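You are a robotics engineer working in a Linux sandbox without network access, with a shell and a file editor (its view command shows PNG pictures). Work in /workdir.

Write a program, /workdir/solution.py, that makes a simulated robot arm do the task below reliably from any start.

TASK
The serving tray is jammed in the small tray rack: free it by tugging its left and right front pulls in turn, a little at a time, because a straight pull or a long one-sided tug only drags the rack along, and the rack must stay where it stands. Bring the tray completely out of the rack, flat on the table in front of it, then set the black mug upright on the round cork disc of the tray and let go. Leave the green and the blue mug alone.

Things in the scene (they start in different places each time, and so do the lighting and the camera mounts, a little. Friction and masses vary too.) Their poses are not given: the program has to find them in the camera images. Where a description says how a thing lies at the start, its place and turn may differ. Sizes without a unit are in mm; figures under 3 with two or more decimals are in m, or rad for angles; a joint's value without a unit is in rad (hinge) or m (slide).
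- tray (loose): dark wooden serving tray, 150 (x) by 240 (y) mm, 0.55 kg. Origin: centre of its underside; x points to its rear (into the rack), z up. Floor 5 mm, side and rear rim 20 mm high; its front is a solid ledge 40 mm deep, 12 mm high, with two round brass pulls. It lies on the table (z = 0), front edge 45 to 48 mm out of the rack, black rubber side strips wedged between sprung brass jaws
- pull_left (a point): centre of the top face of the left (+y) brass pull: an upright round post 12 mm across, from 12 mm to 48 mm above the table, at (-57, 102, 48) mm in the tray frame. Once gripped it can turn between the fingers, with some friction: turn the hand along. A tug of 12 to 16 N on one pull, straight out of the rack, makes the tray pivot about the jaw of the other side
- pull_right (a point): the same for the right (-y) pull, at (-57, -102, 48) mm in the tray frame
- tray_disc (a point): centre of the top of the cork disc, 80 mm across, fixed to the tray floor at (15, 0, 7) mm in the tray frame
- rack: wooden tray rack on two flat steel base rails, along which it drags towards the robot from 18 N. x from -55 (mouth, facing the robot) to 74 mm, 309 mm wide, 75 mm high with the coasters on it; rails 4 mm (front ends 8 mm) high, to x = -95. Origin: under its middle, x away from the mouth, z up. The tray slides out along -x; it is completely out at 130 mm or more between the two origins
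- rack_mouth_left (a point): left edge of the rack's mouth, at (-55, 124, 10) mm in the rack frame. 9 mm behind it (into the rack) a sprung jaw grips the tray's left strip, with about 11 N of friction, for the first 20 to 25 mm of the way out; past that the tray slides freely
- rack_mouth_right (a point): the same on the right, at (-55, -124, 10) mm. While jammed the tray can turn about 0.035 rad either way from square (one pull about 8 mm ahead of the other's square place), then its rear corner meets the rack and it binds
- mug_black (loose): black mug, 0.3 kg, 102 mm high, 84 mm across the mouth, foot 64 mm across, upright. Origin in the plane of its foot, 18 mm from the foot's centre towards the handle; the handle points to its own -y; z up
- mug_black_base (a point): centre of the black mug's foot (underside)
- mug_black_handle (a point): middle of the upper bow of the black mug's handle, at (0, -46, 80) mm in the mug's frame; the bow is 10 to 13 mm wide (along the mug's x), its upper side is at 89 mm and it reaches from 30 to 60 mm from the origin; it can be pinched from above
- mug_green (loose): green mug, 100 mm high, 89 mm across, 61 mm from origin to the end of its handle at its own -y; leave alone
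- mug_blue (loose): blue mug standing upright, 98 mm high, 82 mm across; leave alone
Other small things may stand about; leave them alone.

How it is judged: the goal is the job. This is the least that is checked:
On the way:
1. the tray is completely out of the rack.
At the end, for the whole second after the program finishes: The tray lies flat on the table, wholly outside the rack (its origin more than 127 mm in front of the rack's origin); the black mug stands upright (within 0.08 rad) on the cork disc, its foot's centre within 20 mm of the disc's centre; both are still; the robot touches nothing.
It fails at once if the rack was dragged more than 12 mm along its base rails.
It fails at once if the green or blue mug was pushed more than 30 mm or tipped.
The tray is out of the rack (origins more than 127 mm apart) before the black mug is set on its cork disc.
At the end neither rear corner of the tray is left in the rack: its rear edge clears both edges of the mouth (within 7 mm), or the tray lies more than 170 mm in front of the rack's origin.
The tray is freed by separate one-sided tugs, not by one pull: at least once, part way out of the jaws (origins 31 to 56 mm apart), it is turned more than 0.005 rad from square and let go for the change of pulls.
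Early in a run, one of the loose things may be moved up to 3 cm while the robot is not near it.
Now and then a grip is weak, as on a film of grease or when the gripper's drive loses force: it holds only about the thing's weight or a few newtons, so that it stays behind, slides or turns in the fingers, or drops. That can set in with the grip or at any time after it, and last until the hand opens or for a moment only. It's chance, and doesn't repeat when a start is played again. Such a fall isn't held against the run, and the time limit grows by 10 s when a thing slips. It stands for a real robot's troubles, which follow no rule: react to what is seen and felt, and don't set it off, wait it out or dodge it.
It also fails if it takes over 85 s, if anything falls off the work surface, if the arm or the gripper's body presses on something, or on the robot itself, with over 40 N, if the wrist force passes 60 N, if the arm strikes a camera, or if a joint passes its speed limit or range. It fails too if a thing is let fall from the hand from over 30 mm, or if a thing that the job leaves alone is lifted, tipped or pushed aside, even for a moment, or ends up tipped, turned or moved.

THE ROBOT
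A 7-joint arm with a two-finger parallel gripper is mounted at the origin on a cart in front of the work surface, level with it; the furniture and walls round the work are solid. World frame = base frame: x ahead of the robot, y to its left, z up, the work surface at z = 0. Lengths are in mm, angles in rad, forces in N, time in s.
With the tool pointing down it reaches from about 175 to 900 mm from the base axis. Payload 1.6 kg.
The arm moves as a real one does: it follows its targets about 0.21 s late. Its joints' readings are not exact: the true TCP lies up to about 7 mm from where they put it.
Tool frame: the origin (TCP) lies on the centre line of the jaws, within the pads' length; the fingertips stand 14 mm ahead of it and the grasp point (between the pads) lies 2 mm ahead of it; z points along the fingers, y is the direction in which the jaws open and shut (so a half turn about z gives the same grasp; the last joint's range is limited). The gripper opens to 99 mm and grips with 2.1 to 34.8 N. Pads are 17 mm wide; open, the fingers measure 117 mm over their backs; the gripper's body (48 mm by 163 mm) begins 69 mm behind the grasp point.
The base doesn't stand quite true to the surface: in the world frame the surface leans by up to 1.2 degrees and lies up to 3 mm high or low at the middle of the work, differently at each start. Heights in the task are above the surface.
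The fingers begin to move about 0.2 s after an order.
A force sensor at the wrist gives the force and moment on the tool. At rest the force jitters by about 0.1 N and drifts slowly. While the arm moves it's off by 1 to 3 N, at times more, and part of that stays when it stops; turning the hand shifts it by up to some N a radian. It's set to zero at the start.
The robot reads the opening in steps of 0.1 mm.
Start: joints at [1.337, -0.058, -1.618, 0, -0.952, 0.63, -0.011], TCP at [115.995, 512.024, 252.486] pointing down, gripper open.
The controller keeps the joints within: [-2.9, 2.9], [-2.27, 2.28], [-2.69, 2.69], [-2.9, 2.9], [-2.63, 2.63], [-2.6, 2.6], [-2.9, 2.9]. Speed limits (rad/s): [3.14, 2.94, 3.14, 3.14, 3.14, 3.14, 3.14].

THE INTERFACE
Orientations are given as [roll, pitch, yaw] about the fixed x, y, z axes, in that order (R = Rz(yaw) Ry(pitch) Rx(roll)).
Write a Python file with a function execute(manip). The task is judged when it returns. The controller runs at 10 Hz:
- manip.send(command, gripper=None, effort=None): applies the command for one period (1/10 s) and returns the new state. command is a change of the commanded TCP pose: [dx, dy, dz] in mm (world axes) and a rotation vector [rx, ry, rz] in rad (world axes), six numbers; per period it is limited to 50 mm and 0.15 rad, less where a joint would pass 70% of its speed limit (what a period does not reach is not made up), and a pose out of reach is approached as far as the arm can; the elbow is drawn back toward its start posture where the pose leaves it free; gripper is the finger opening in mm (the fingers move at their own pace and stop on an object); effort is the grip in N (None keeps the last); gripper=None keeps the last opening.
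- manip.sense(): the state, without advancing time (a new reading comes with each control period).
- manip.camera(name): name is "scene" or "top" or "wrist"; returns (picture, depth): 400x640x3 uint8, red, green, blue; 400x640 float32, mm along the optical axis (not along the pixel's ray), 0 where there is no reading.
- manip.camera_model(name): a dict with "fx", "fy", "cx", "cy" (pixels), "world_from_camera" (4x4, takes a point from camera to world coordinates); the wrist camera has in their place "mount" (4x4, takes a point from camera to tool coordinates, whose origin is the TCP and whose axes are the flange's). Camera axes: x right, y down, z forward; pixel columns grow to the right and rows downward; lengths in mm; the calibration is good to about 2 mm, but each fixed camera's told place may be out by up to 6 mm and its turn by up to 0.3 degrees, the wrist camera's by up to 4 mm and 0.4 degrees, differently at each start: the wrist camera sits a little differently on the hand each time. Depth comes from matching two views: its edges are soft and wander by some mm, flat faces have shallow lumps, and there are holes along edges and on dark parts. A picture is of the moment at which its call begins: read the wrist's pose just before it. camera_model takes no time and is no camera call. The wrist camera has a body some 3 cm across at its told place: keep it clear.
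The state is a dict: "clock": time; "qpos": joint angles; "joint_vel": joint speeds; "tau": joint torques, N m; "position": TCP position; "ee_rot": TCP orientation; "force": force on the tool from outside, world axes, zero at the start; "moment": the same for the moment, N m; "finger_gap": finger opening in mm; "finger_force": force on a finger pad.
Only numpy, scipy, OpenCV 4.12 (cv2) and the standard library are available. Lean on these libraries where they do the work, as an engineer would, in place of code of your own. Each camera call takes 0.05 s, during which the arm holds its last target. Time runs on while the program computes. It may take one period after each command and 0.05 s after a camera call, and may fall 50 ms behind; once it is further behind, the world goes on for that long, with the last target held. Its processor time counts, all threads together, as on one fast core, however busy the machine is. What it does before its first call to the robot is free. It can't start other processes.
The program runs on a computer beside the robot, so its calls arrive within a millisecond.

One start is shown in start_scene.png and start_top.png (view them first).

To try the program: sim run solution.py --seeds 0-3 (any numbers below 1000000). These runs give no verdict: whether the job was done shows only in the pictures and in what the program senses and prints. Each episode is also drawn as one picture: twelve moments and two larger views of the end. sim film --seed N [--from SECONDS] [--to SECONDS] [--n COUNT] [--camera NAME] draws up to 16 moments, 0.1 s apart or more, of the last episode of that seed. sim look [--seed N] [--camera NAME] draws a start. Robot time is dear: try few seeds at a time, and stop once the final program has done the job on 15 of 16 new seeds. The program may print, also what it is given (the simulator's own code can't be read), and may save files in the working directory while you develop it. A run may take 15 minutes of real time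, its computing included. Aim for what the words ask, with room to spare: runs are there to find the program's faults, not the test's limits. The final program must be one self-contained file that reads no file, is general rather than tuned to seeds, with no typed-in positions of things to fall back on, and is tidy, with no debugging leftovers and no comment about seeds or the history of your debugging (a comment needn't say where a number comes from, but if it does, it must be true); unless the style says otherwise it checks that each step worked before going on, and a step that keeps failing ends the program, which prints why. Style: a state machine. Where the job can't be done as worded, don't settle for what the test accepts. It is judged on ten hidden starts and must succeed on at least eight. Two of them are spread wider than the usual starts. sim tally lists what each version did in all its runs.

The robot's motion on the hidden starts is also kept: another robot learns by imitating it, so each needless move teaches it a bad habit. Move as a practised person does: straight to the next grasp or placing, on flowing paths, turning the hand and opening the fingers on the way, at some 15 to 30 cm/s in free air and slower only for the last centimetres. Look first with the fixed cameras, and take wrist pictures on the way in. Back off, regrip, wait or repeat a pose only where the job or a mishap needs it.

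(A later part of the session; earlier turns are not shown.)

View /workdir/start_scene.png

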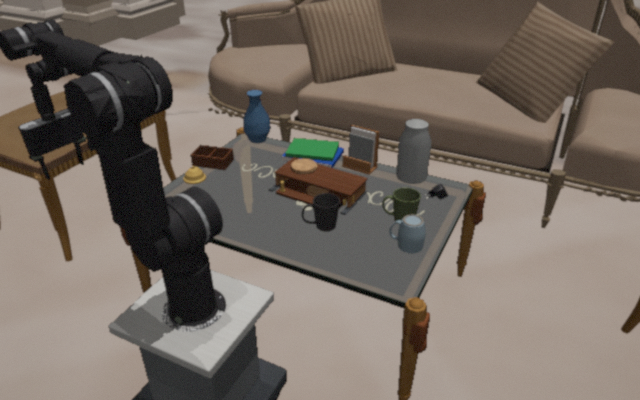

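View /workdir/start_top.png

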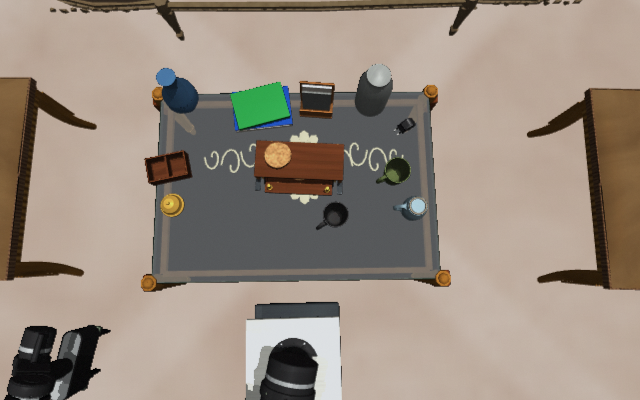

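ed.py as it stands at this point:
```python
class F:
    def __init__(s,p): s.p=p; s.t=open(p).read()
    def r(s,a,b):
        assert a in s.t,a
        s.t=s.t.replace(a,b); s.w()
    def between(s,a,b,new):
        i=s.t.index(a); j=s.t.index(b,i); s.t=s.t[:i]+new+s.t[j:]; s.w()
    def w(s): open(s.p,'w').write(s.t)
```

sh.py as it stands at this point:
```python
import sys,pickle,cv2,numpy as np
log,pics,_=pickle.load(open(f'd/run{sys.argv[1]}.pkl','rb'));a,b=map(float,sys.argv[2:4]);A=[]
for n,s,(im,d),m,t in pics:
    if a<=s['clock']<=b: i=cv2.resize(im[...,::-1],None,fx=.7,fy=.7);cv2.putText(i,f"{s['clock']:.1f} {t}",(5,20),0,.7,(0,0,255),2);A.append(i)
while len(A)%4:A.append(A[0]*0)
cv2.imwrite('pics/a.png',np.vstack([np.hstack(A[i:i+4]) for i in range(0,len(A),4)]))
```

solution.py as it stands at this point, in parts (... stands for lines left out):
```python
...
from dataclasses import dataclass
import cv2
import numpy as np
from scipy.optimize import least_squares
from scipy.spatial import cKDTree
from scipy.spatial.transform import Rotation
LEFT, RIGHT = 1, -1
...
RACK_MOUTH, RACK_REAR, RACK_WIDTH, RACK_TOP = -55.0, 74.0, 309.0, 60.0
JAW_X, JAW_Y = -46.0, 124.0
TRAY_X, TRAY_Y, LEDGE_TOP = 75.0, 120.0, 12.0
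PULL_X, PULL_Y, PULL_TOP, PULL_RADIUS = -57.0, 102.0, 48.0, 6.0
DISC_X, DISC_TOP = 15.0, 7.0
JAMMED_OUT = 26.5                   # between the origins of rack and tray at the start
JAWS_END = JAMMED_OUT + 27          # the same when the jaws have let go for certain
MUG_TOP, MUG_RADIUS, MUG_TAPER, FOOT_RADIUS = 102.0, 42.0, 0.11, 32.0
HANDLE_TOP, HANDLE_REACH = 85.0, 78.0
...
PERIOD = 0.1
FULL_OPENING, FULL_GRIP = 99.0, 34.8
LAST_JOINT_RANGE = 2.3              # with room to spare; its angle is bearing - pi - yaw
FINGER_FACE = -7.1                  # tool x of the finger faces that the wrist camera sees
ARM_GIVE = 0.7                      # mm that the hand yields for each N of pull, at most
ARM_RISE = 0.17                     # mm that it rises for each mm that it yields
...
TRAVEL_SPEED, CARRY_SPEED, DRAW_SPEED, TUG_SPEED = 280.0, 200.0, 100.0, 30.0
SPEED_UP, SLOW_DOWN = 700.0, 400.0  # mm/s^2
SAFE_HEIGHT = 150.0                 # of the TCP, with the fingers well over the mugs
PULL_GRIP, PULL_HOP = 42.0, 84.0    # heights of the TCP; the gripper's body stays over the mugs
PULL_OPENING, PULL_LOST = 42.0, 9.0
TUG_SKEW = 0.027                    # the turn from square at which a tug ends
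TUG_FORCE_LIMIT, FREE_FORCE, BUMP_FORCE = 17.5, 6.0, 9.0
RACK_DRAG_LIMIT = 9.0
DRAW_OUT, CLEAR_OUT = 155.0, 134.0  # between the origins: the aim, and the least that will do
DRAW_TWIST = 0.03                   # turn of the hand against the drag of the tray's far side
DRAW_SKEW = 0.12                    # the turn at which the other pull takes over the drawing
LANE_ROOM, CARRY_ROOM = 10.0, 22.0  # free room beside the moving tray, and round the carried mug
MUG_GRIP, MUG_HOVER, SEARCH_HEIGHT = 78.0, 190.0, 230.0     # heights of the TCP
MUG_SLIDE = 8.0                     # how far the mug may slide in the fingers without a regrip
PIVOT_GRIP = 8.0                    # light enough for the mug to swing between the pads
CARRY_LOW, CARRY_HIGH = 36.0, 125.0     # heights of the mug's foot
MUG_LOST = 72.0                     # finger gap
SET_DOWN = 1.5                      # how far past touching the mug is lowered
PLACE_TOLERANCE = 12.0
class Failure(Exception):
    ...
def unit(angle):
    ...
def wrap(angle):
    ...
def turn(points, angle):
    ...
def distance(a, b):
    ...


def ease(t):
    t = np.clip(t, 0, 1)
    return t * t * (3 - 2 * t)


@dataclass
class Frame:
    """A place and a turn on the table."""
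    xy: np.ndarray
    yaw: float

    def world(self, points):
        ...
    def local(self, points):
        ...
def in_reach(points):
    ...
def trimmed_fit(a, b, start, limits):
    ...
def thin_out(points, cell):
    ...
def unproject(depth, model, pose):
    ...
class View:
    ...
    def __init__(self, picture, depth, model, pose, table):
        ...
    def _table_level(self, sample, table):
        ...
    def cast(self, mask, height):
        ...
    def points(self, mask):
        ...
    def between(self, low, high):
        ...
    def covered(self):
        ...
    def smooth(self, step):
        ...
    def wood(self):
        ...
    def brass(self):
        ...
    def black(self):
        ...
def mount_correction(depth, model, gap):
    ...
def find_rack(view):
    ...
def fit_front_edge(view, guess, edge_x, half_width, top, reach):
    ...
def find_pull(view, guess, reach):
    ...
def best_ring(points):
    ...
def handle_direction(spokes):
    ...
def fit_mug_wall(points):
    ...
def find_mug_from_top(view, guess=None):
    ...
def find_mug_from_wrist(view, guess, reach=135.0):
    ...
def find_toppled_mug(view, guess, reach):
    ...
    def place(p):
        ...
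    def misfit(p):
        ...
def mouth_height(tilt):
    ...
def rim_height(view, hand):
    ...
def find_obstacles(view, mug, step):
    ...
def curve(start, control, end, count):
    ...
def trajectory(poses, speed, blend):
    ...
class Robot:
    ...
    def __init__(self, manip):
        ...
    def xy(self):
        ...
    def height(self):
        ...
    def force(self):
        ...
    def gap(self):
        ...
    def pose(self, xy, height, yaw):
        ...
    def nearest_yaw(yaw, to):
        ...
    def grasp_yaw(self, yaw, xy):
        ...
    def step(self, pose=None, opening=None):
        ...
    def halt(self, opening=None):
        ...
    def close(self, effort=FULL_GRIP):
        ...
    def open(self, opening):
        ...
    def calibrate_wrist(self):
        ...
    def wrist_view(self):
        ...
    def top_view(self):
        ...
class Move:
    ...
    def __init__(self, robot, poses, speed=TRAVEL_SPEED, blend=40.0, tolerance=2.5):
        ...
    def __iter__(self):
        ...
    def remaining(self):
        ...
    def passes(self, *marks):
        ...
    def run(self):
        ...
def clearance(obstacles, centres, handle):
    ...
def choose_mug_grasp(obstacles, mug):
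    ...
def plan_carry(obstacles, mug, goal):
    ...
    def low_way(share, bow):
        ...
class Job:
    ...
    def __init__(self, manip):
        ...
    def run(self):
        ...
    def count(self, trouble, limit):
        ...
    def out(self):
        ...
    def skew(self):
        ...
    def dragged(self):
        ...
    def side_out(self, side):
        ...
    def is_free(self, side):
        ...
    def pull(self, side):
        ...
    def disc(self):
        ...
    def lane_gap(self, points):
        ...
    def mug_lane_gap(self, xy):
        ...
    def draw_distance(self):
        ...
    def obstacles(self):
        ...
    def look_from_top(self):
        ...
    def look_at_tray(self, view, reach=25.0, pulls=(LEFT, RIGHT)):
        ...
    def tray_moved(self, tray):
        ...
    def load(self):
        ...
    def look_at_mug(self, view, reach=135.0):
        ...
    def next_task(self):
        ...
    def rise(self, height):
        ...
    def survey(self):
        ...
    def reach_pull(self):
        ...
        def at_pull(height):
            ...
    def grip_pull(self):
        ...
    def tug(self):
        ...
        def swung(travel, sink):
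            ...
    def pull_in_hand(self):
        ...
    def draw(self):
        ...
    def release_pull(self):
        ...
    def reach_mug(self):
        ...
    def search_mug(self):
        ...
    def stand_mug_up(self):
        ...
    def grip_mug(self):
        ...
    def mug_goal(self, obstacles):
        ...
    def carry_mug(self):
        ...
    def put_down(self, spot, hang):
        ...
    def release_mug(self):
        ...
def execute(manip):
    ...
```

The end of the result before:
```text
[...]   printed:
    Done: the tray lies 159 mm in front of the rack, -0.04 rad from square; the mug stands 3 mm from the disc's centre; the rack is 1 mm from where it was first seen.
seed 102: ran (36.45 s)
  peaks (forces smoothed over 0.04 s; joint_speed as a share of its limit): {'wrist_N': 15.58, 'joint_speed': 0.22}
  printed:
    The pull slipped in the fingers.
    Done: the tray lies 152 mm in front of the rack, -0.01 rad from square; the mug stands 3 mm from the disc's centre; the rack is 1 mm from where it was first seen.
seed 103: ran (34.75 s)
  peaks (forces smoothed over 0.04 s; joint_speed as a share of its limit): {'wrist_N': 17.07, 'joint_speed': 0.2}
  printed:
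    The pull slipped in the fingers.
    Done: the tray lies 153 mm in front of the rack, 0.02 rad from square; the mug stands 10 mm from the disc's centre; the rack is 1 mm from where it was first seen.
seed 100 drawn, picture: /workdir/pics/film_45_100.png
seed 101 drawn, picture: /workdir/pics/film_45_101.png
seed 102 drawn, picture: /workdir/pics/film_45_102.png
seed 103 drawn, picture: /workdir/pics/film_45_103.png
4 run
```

```bash
cd /workdir; sim film --seed 103 --from 27 --to 34 --n 12 --camera wrist; sim film --seed 100 --from 24 --to 36 --n 16 --camera wrist
```

```text
picture: /workdir/pics/part_0_103.png
picture: /workdir/pics/part_1_100.png
```

View /workdir/pics/part_0_103.png

View /workdir/pics/part_1_100.png

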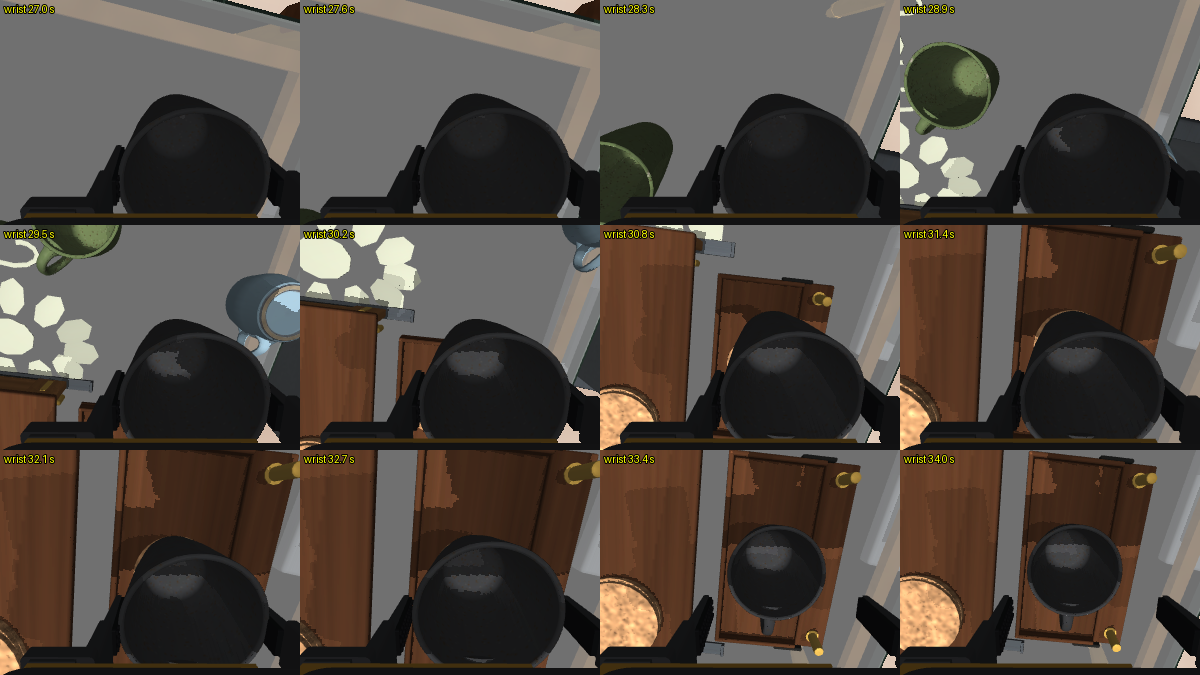

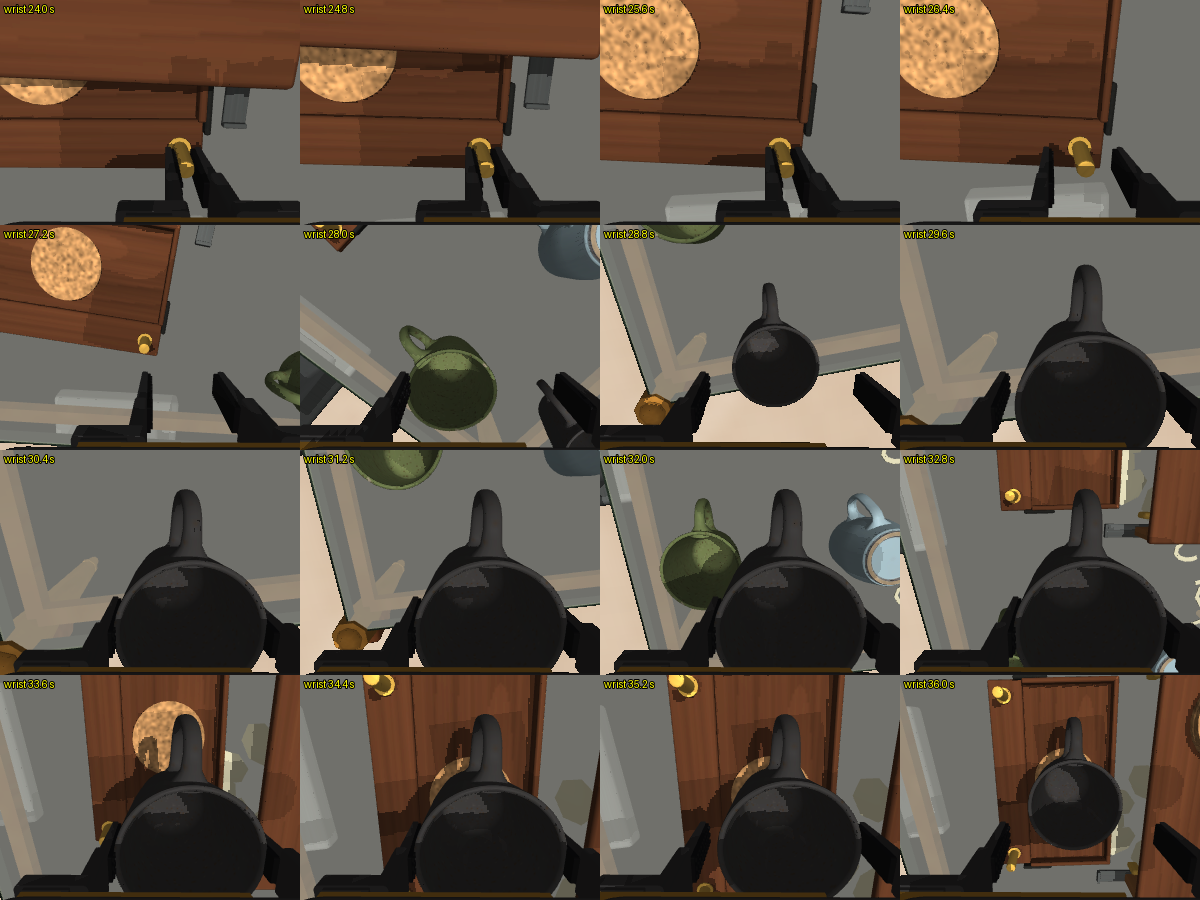

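```bash
cd /workdir; sim run solution.py --seeds 104-109 | tee f1.log; sim run solution.py --seeds 700000-700005 | tee f2.log; python3 - <<'E'
import re,cv2,numpy as np
f=[f'/workdir/pics/film_45_{s}.png' for s in range(100,104)]+re.findall(r'/workdir/\S+png',open('f1.log').read()+open('f2.log').read());A=[]
for p in f:
    i=cv2.imread(p)[675:]; i=np.hstack([cv2.resize(i[:,:600],(300,225)),i[50:275,700:1040]]); cv2.putText(i,p.split('_')[-1][:-4],(5,25),0,.8,(0,255,255),2);A.append(i)
while len(A)%3:A.append(A[0]*0)
cv2.imwrite('pics/a.png',np.vstack([np.hstack(A[i:i+3]) for i in range(0,len(A),3)]))
E
```

View /workdir/pics/a.png

```text
seed 104: ran (33.5 s)
  peaks (forces smoothed over 0.04 s; joint_speed as a share of its limit): {'wrist_N': 15.44, 'joint_speed': 0.16}
  printed:
    The pull slipped in the fingers.
    The pull slipped in the fingers.
    Done: the tray lies 158 mm in front of the rack, -0.02 rad from square; the mug stands 3 mm from the disc's centre; the rack is 0 mm from where it was first seen.
seed 105: ran (32.55 s)
  peaks (forces smoothed over 0.04 s; joint_speed as a share of its limit): {'wrist_N': 16.58, 'joint_speed': 0.17}
  printed:
    The pull slipped in the fingers.
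    Done: the tray lies 156 mm in front of the rack, -0.02 rad from square; the mug stands 4 mm from the disc's centre; the rack is 0 mm from where it was first seen.
seed 106: ran (34.35 s)
  peaks (forces smoothed over 0.04 s; joint_speed as a share of its limit): {'wrist_N': 15.79, 'joint_speed': 0.38}
  printed:
    The mug is sliding in the fingers: putting it down.
    Done: the tray lies 160 mm in front of the rack, -0.06 rad from square; the mug stands 2 mm from the disc's centre; the rack is 0 mm from where it was first seen.
seed 107: ran (34.35 s)
  peaks (forces smoothed over 0.04 s; joint_speed as a share of its limit): {'wrist_N': 15.09, 'joint_speed': 0.37}
  printed:
    Done: the tray lies 154 mm in front of the rack, 0.01 rad from square; the mug stands 1 mm from the disc's centre; the rack is 1 mm from where it was first seen.
seed 108: ran (30.95 s)
  peaks (forces smoothed over 0.04 s; joint_speed as a share of its limit): {'wrist_N': 14.22, 'joint_speed': 0.17}
  printed:
    Done: the tray lies 153 mm in front of the rack, 0.02 rad from square; the mug stands 3 mm from the disc's centre; the rack is 2 mm from where it was first seen.
seed 109: ran (32.25 s)
  peaks (forces smoothed over 0.04 s; joint_speed as a share of its limit): {'wrist_N': 15.63, 'joint_speed': 0.21}
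  printed:
    Done: the tray lies 160 mm in front of the rack, -0.05 rad from square; the mug stands 3 mm from the disc's centre; the rack is 1 mm from where it was first seen.
seed 104 drawn, picture: /workdir/pics/film_51_104.png
seed 105 drawn, picture: /workdir/pics/film_51_105.png
seed 106 drawn, picture: /workdir/pics/film_51_106.png
seed 107 drawn, picture: /workdir/pics/film_51_107.png
seed 108 drawn, picture: /workdir/pics/film_51_108.png
seed 109 drawn, picture: /workdir/pics/film_51_109.png
6 run
seed 700000: ran (29.6 s)
  peaks (forces smoothed over 0.04 s; joint_speed as a share of its limit): {'wrist_N': 14.66, 'joint_speed': 0.17}
  printed:
    Done: the tray lies 159 mm in front of the rack, -0.02 rad from square; the mug stands 4 mm from the disc's centre; the rack is 1 mm from where it was first seen.
seed 700001: ran (35.3 s)
  peaks (forces smoothed over 0.04 s; joint_speed as a share of its limit): {'wrist_N': 15.04, 'joint_speed': 0.18}
  printed:
    The pull slipped in the fingers.
    The pull slipped in the fingers.
    Done: the tray lies 159 mm in front of the rack, -0.04 rad from square; the mug stands 3 mm from the disc's centre; the rack is 1 mm from where it was first seen.
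seed 700002: ran (32.45 s)
  peaks (forces smoothed over 0.04 s; joint_speed as a share of its limit): {'wrist_N': 14.89, 'joint_speed': 0.18}
  printed:
    The pull slipped in the fingers.
    Done: the tray lies 158 mm in front of the rack, -0.03 rad from square; the mug stands 5 mm from the disc's centre; the rack is 1 mm from where it was first seen.
seed 700003: ran (34.9 s)
  peaks (forces smoothed over 0.04 s; joint_speed as a share of its limit): {'wrist_N': 21.87, 'joint_speed': 0.16}
  printed:
    Done: the tray lies 159 mm in front of the rack, -0.04 rad from square; the mug stands 2 mm from the disc's centre; the rack is 0 mm from where it was first seen.
seed 700004: ran (33.65 s)
  peaks (forces smoothed over 0.04 s; joint_speed as a share of its limit): {'wrist_N': 14.32, 'joint_speed': 0.18}
  printed:
    The pull slipped in the fingers.
    Done: the tray lies 159 mm in front of the rack, -0.05 rad from square; the mug stands 4 mm from the disc's centre; the rack is 1 mm from where it was first seen.
seed 700005: ran (34.75 s)
  peaks (forces smoothed over 0.04 s; joint_speed as a share of its limit): {'wrist_N': 15.11, 'joint_speed': 0.45}
  printed:
    Done: the tray lies 155 mm in front of the rack, 0.02 rad from square; the mug stands 1 mm from the disc's centre; the rack is 1 mm from where it was first seen.
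seed 700000 drawn, picture: /workdir/pics/film_57_700000.png
seed 700001 drawn, picture: /workdir/pics/film_57_700001.png
seed 700002 drawn, picture: /workdir/pics/film_57_700002.png
seed 700003 drawn, picture: /workdir/pics/film_57_700003.png
seed 700004 drawn, picture: /workdir/pics/film_57_700004.png
seed 700005 drawn, picture: /workdir/pics/film_57_700005.png
6 run
```

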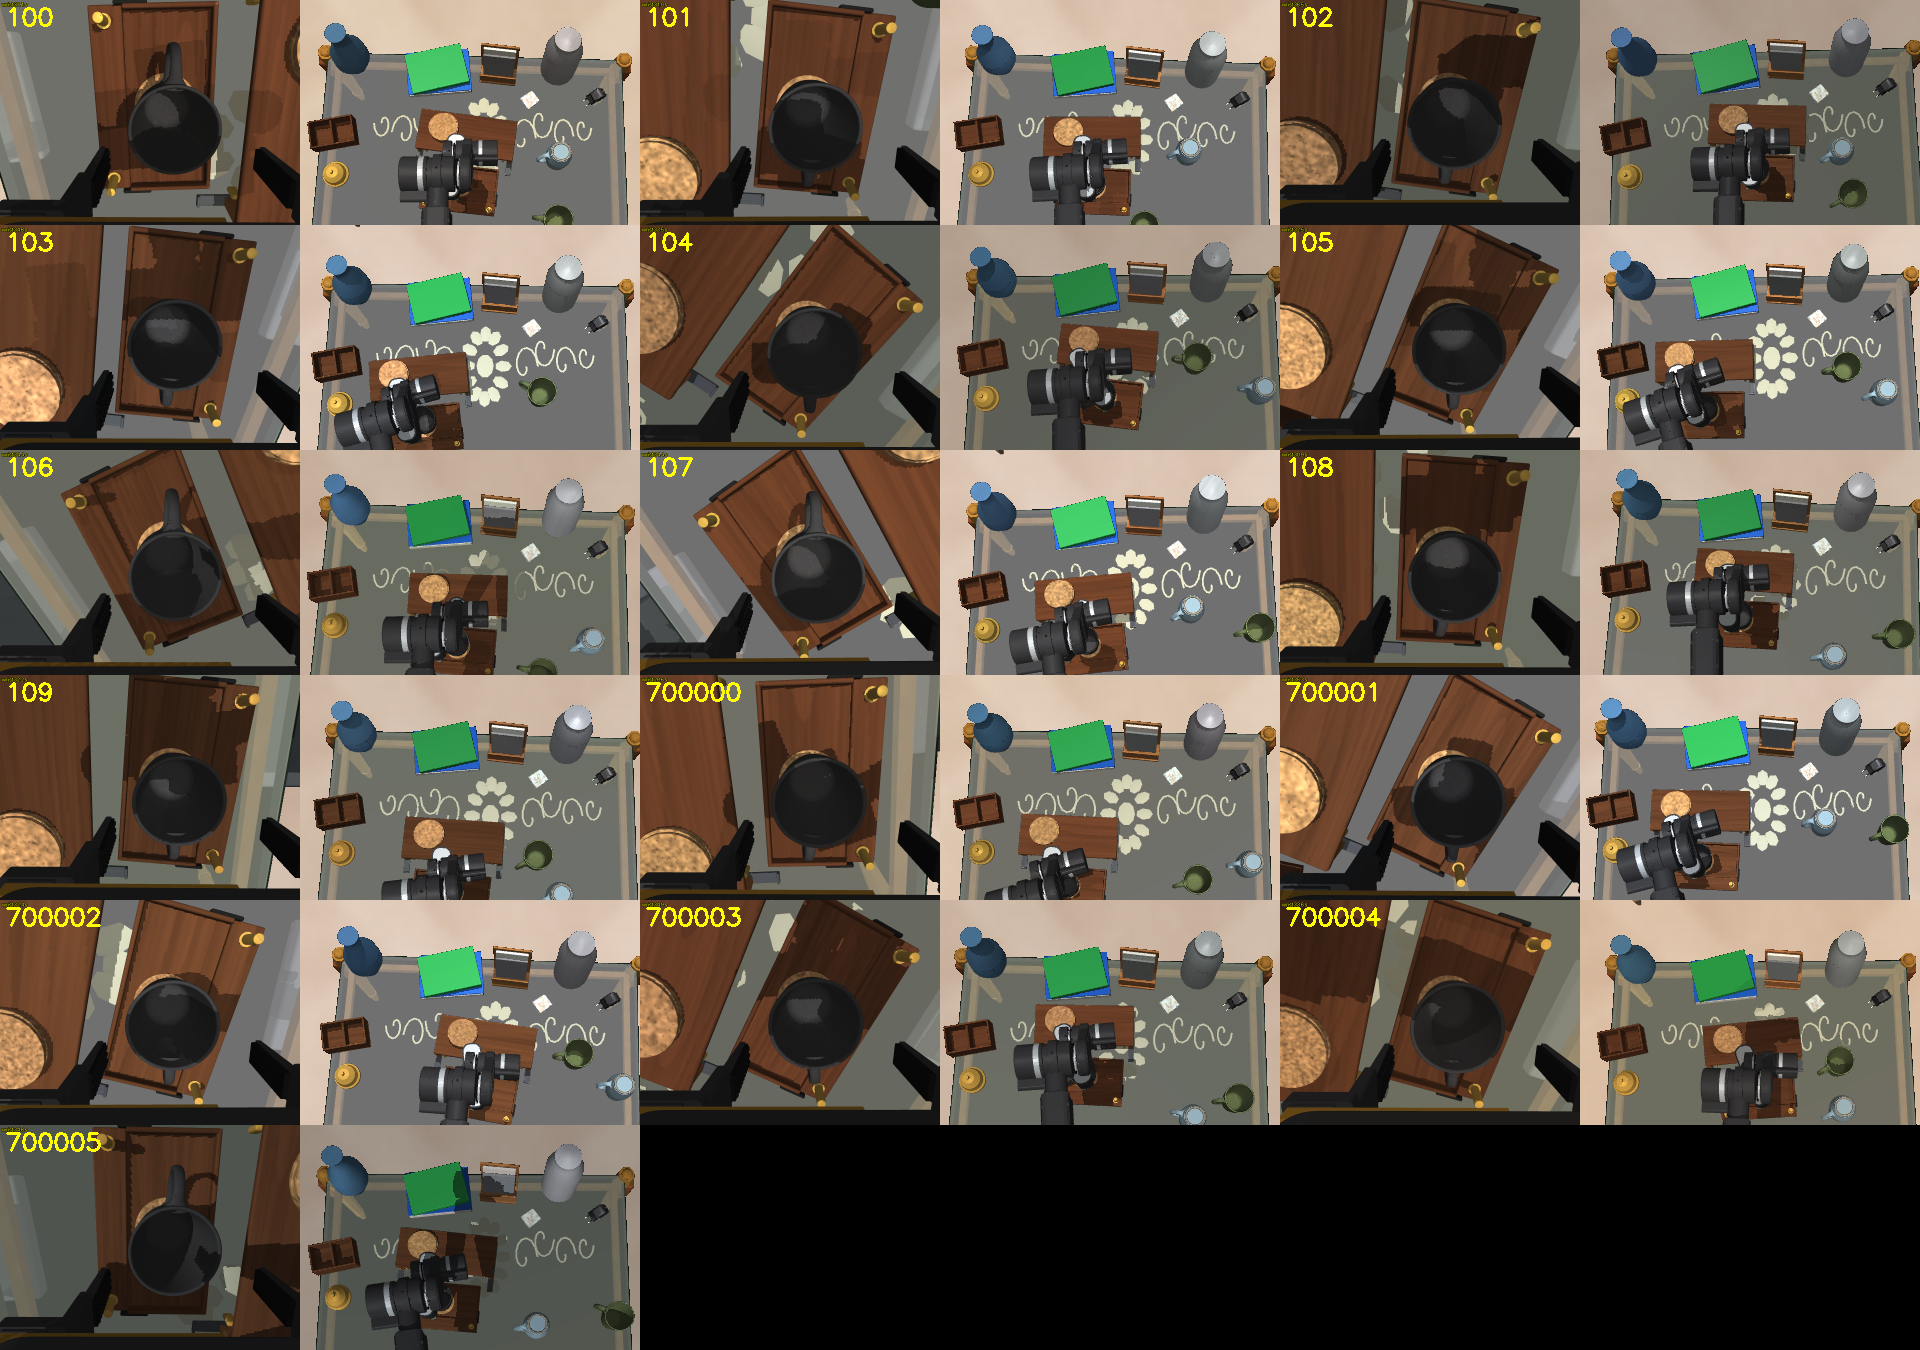

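```bash
cd /workdir; for s in $(seq 100 109) $(seq 700000 700005); do sim film --seed $s --n 2 --camera top; done > fl.log; cp $(sim film --seed 700003 --from 14 --to 33.5 --n 16 --camera wrist | cut -d' ' -f2) pics/b.png; python3 - <<'E'
import re,cv2,numpy as np
A=[]
for p in re.findall(r'/workdir/\S+png',open('fl.log').read()):
    i=cv2.imread(p);w=i.shape[0]*4//3;a,b=i[:,:w],i[:,w:2*w];g=lambda x:cv2.cvtColor(x,6)
    d=cv2.resize(np.dstack([g(a),g(a),g(b)]),(800,600))[130:430,220:640].copy();cv2.putText(d,p.split('_')[-1][:-4],(5,25),0,.8,(0,255,255),2);A.append(d)
print(i.shape);cv2.imwrite('pics/a.png',np.vstack([np.hstack(A[i:i+4]) for i in range(0,16,4)]))
s=open('solution.py').read()
print([w for w in set(re.findall(r'\b[A-Z][A-Z_]{3,}\b',s)+re.findall(r'def (\w+)',s)) if len(re.findall(r'\b'+w+r'\b',s))<2],len(s.splitlines()),max(map(len,s.splitlines())))
E
grep -niE 'seed|pickle|debug| open\(' solution.py; sed -n 1,58p solution.py; sim tally | tail -8
```

View /workdir/pics/a.png

View /workdir/pics/b.png

```text
(450, 1200, 3)
['BORDER_CONSTANT', 'CC_STAT_AREA', 'MORPH_GRADIENT', '__iter__', 'MORPH_ELLIPSE', 'ease', 'execute'] 1144 107
534:    def open(self, opening):
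"""Work the jammed tray out of its rack, then stand the black mug on the tray's cork disc.

Lengths are in mm, angles in rad, forces in N. A "height" is measured from the table top.
The job is the state machine `Job` at the end of the file.
"""
from dataclasses import dataclass

import cv2
import numpy as np
from scipy.optimize import least_squares
from scipy.spatial import cKDTree
from scipy.spatial.transform import Rotation

LEFT, RIGHT = 1, -1

# The things, each in its own frame.
RACK_MOUTH, RACK_REAR, RACK_WIDTH, RACK_TOP = -55.0, 74.0, 309.0, 60.0
JAW_X, JAW_Y = -46.0, 124.0
TRAY_X, TRAY_Y, LEDGE_TOP = 75.0, 120.0, 12.0
PULL_X, PULL_Y, PULL_TOP, PULL_RADIUS = -57.0, 102.0, 48.0, 6.0
DISC_X, DISC_TOP = 15.0, 7.0
JAMMED_OUT = 26.5                   # between the origins of rack and tray at the start
JAWS_END = JAMMED_OUT + 27          # the same when the jaws have let go for certain
MUG_TOP, MUG_RADIUS, MUG_TAPER, FOOT_RADIUS = 102.0, 42.0, 0.11, 32.0
HANDLE_TOP, HANDLE_REACH = 85.0, 78.0

# The robot.
PERIOD = 0.1
FULL_OPENING, FULL_GRIP = 99.0, 34.8
LAST_JOINT_RANGE = 2.3              # with room to spare; its angle is bearing - pi - yaw
FINGER_FACE = -7.1                  # tool x of the finger faces that the wrist camera sees
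ARM_GIVE = 0.7                      # mm that the hand yields for each N of pull, at most
ARM_RISE = 0.17                     # mm that it rises for each mm that it yields

# How the job is done.
TRAVEL_SPEED, CARRY_SPEED, DRAW_SPEED, TUG_SPEED = 280.0, 200.0, 100.0, 30.0
SPEED_UP, SLOW_DOWN = 700.0, 400.0  # mm/s^2
SAFE_HEIGHT = 150.0                 # of the TCP, with the fingers well over the mugs
PULL_GRIP, PULL_HOP = 42.0, 84.0    # heights of the TCP; the gripper's body stays over the mugs
PULL_OPENING, PULL_LOST = 42.0, 9.0
TUG_SKEW = 0.027                    # the turn from square at which a tug ends
TUG_FORCE_LIMIT, FREE_FORCE, BUMP_FORCE = 17.5, 6.0, 9.0
RACK_DRAG_LIMIT = 9.0
DRAW_OUT, CLEAR_OUT = 155.0, 134.0  # between the origins: the aim, and the least that will do
DRAW_TWIST = 0.03                   # turn of the hand against the drag of the tray's far side
DRAW_SKEW = 0.12                    # the turn at which the other pull takes over the drawing
LANE_ROOM, CARRY_ROOM = 10.0, 22.0  # free room beside the moving tray, and round the carried mug
MUG_GRIP, MUG_HOVER, SEARCH_HEIGHT = 78.0, 190.0, 230.0     # heights of the TCP
MUG_SLIDE = 8.0                     # how far the mug may slide in the fingers without a regrip
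PIVOT_GRIP = 8.0                    # light enough for the mug to swing between the pads
CARRY_LOW, CARRY_HIGH = 36.0, 125.0     # heights of the mug's foot
MUG_LOST = 72.0                     # finger gap
SET_DOWN = 1.5                      # how far past touching the mug is lowered
PLACE_TOLERANCE = 12.0


class Failure(Exception):
    """The job can't go on; the message says why."""
version 5, dev.py: 2 runs, on seeds 0-1; peak wrist force 18 N, highest fall 0 mm, largest shift of a thing to be left alone 0 mm
version 6, dev.py: 6 runs, on seeds 2-5,31,66; peak wrist force 18 N, highest fall 0 mm, largest shift of a thing to be left alone 0 mm
version 7, dev.py: 1 runs, on seeds 66; peak wrist force 16 N, highest fall 0 mm, largest shift of a thing to be left alone 0 mm
version 8, dev.py: 1 runs, on seeds 6; peak wrist force 14 N, highest fall 0 mm, largest shift of a thing to be left alone 0 mm
version 9, dev.py: 2 runs, on seeds 7-8; peak wrist force 15 N, highest fall 24 mm, largest shift of a thing to be left alone 0 mm
version 10, dev.py: 1 runs, on seeds 3; peak wrist force 6 N, highest fall 11 mm, largest shift of a thing to be left alone 0 mm
version 11, dev.py: 1 runs, on seeds 7; peak wrist force 9 N, highest fall 4 mm, largest shift of a thing to be left alone 0 mm
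version 12, solution.py as it stands: 16 runs, on seeds 100-109,700000-700005; peak wrist force 22 N, highest fall 0 mm, largest shift of a thing to be left alone 0 mm
```

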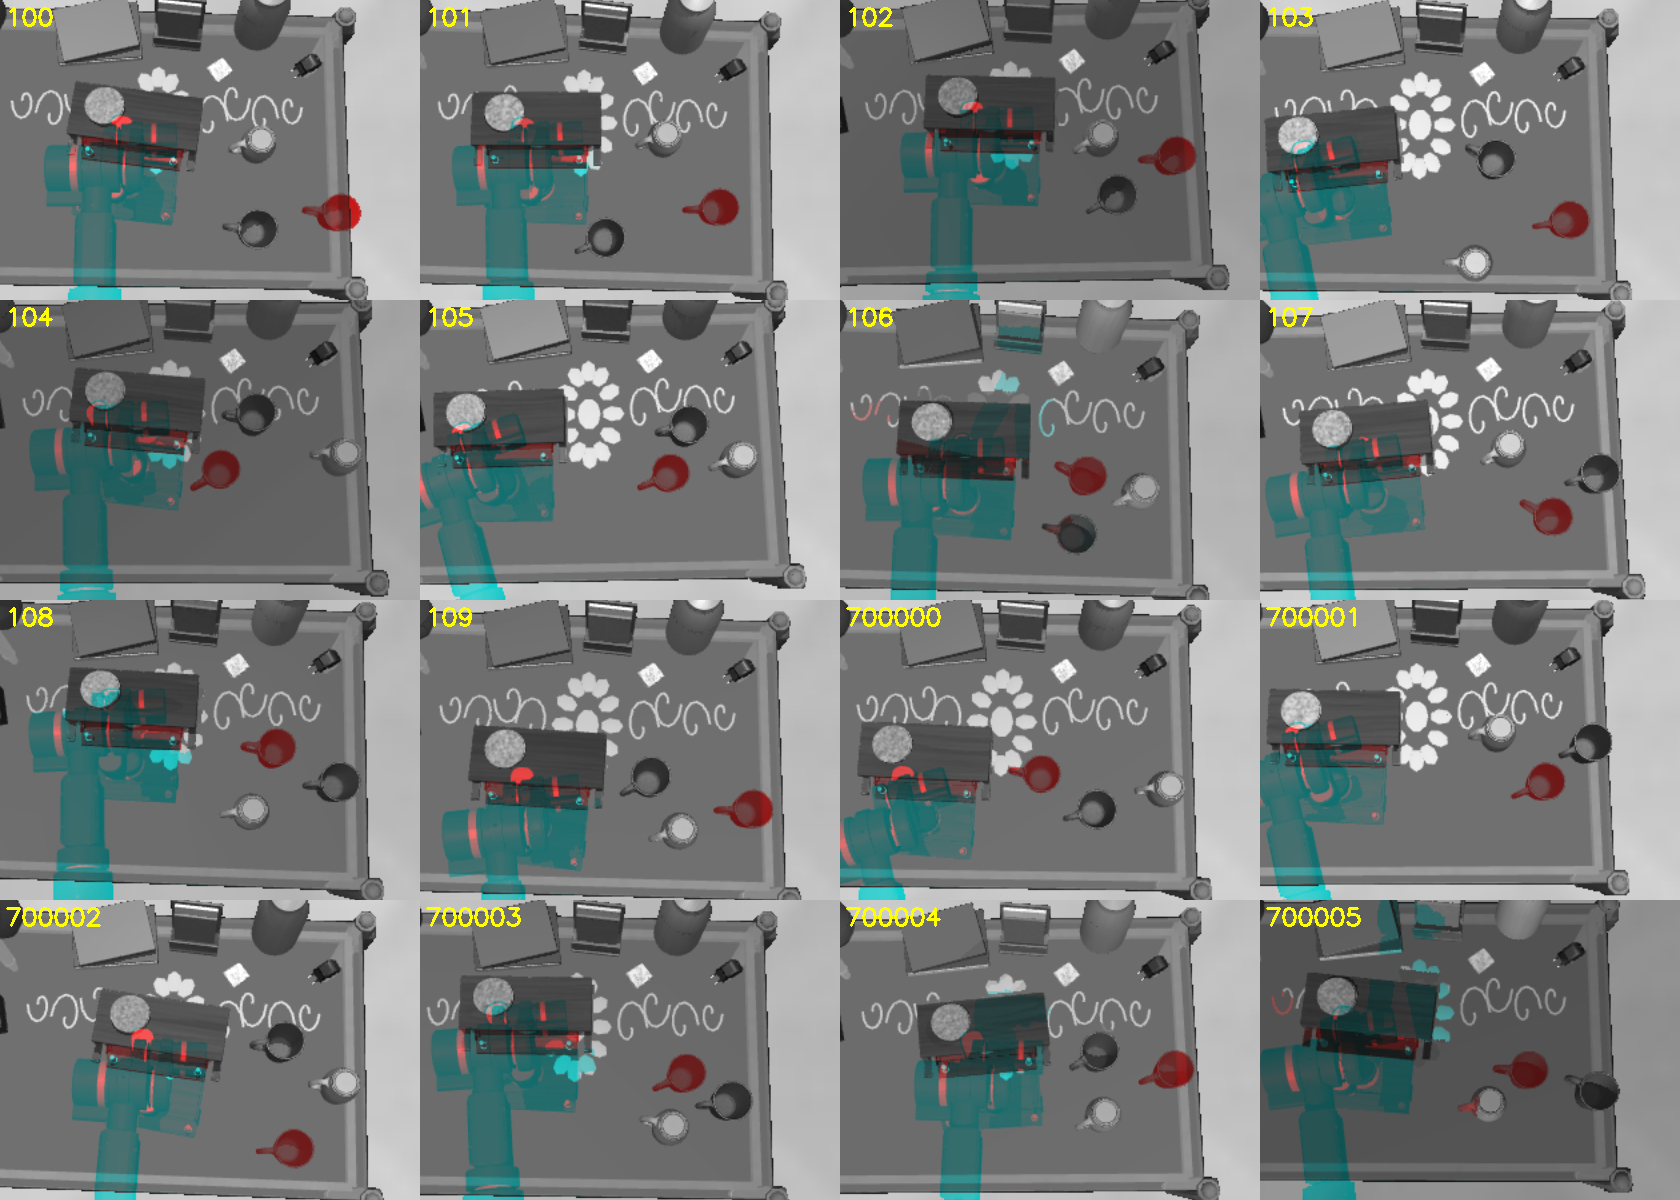

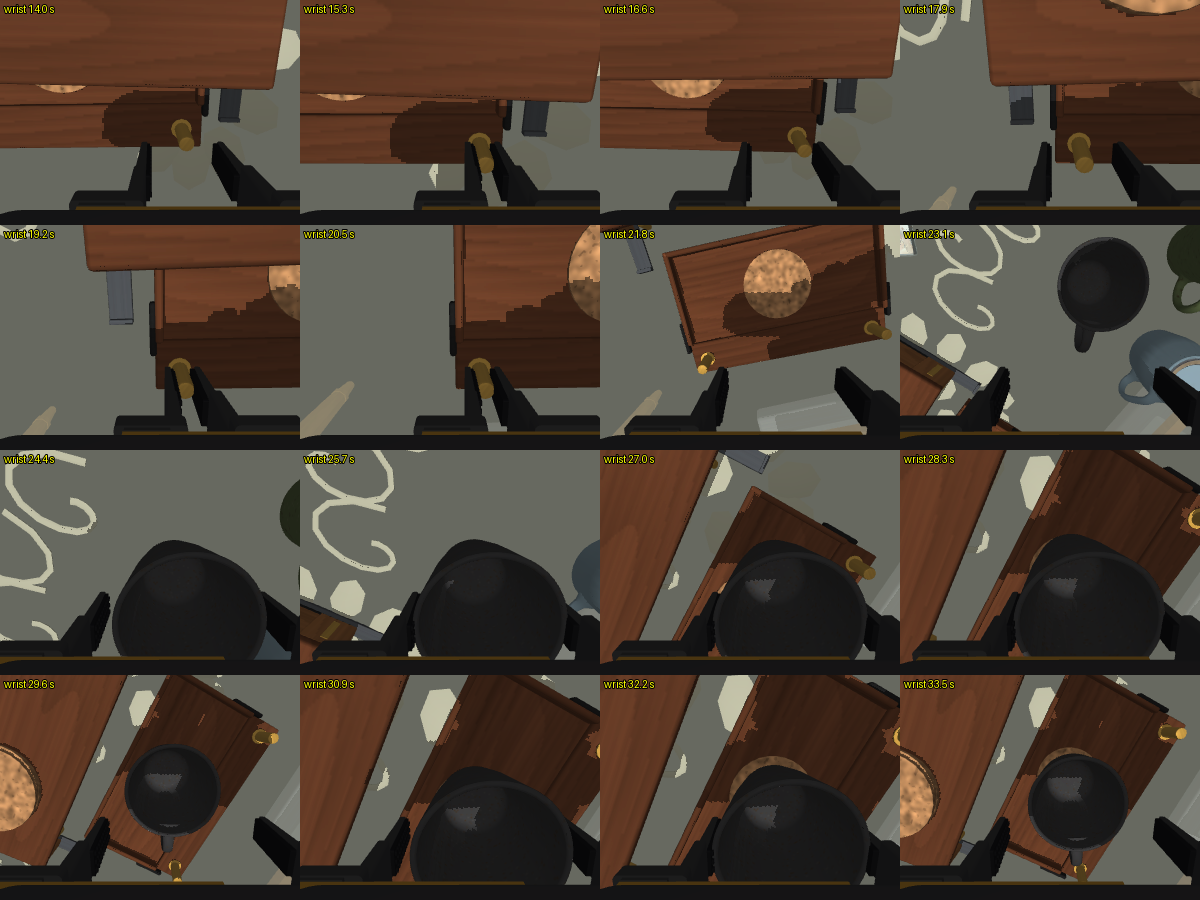

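```bash
cd /workdir; python3 -c "
from ed import F
F('p1.py').between('def ease','@dataclass','')"; cp solution.py prev.py; cat p1.py p2.py > solution.py; diff prev.py solution.py; sim run solution.py --seeds 31 | tee f3.log; cp $(grep -o '/workdir/\S*png' f3.log) pics/a.png; sim tally | tail -1; rm -rf d
```

View /workdir/pics/a.png

```text
80,84d79
< def ease(t):
<     t = np.clip(t, 0, 1)
<     return t * t * (3 - 2 * t)
< 
< 
seed 31: ran (35.7 s)
  peaks (forces smoothed over 0.04 s; joint_speed as a share of its limit): {'wrist_N': 14.97, 'joint_speed': 0.22}
  printed:
    Done: the tray lies 159 mm in front of the rack, -0.05 rad from square; the mug stands 3 mm from the disc's centre; the rack is 0 mm from where it was first seen.
seed 31 drawn, picture: /workdir/pics/film_58_31.png
1 run
version 13, solution.py as it stands: 1 runs, on seeds 31; peak wrist force 15 N, highest fall 0 mm, largest shift of a thing to be left alone 0 mm
```

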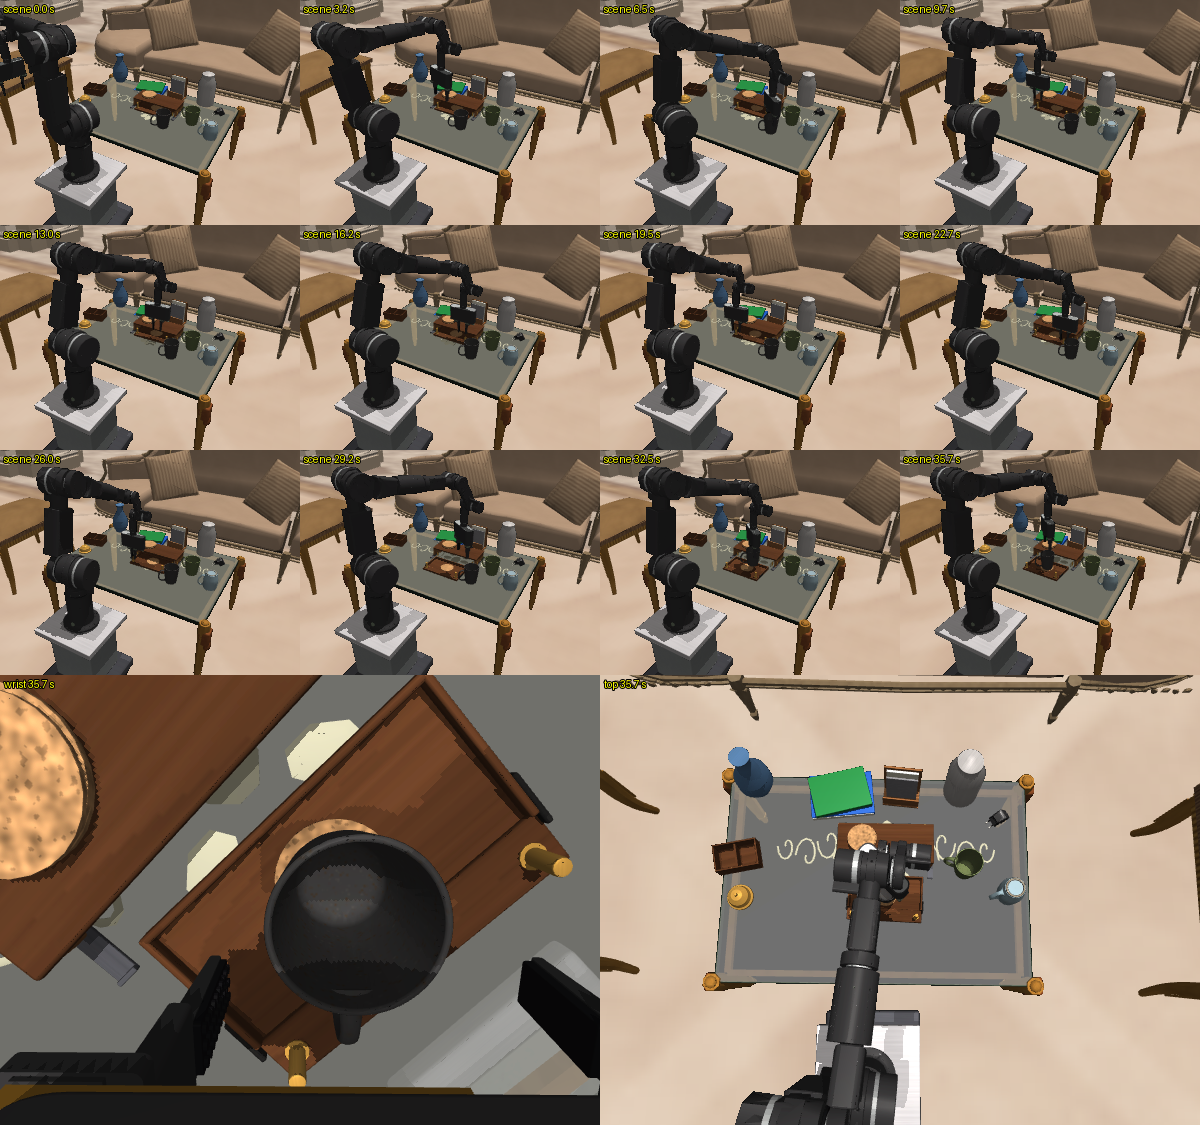

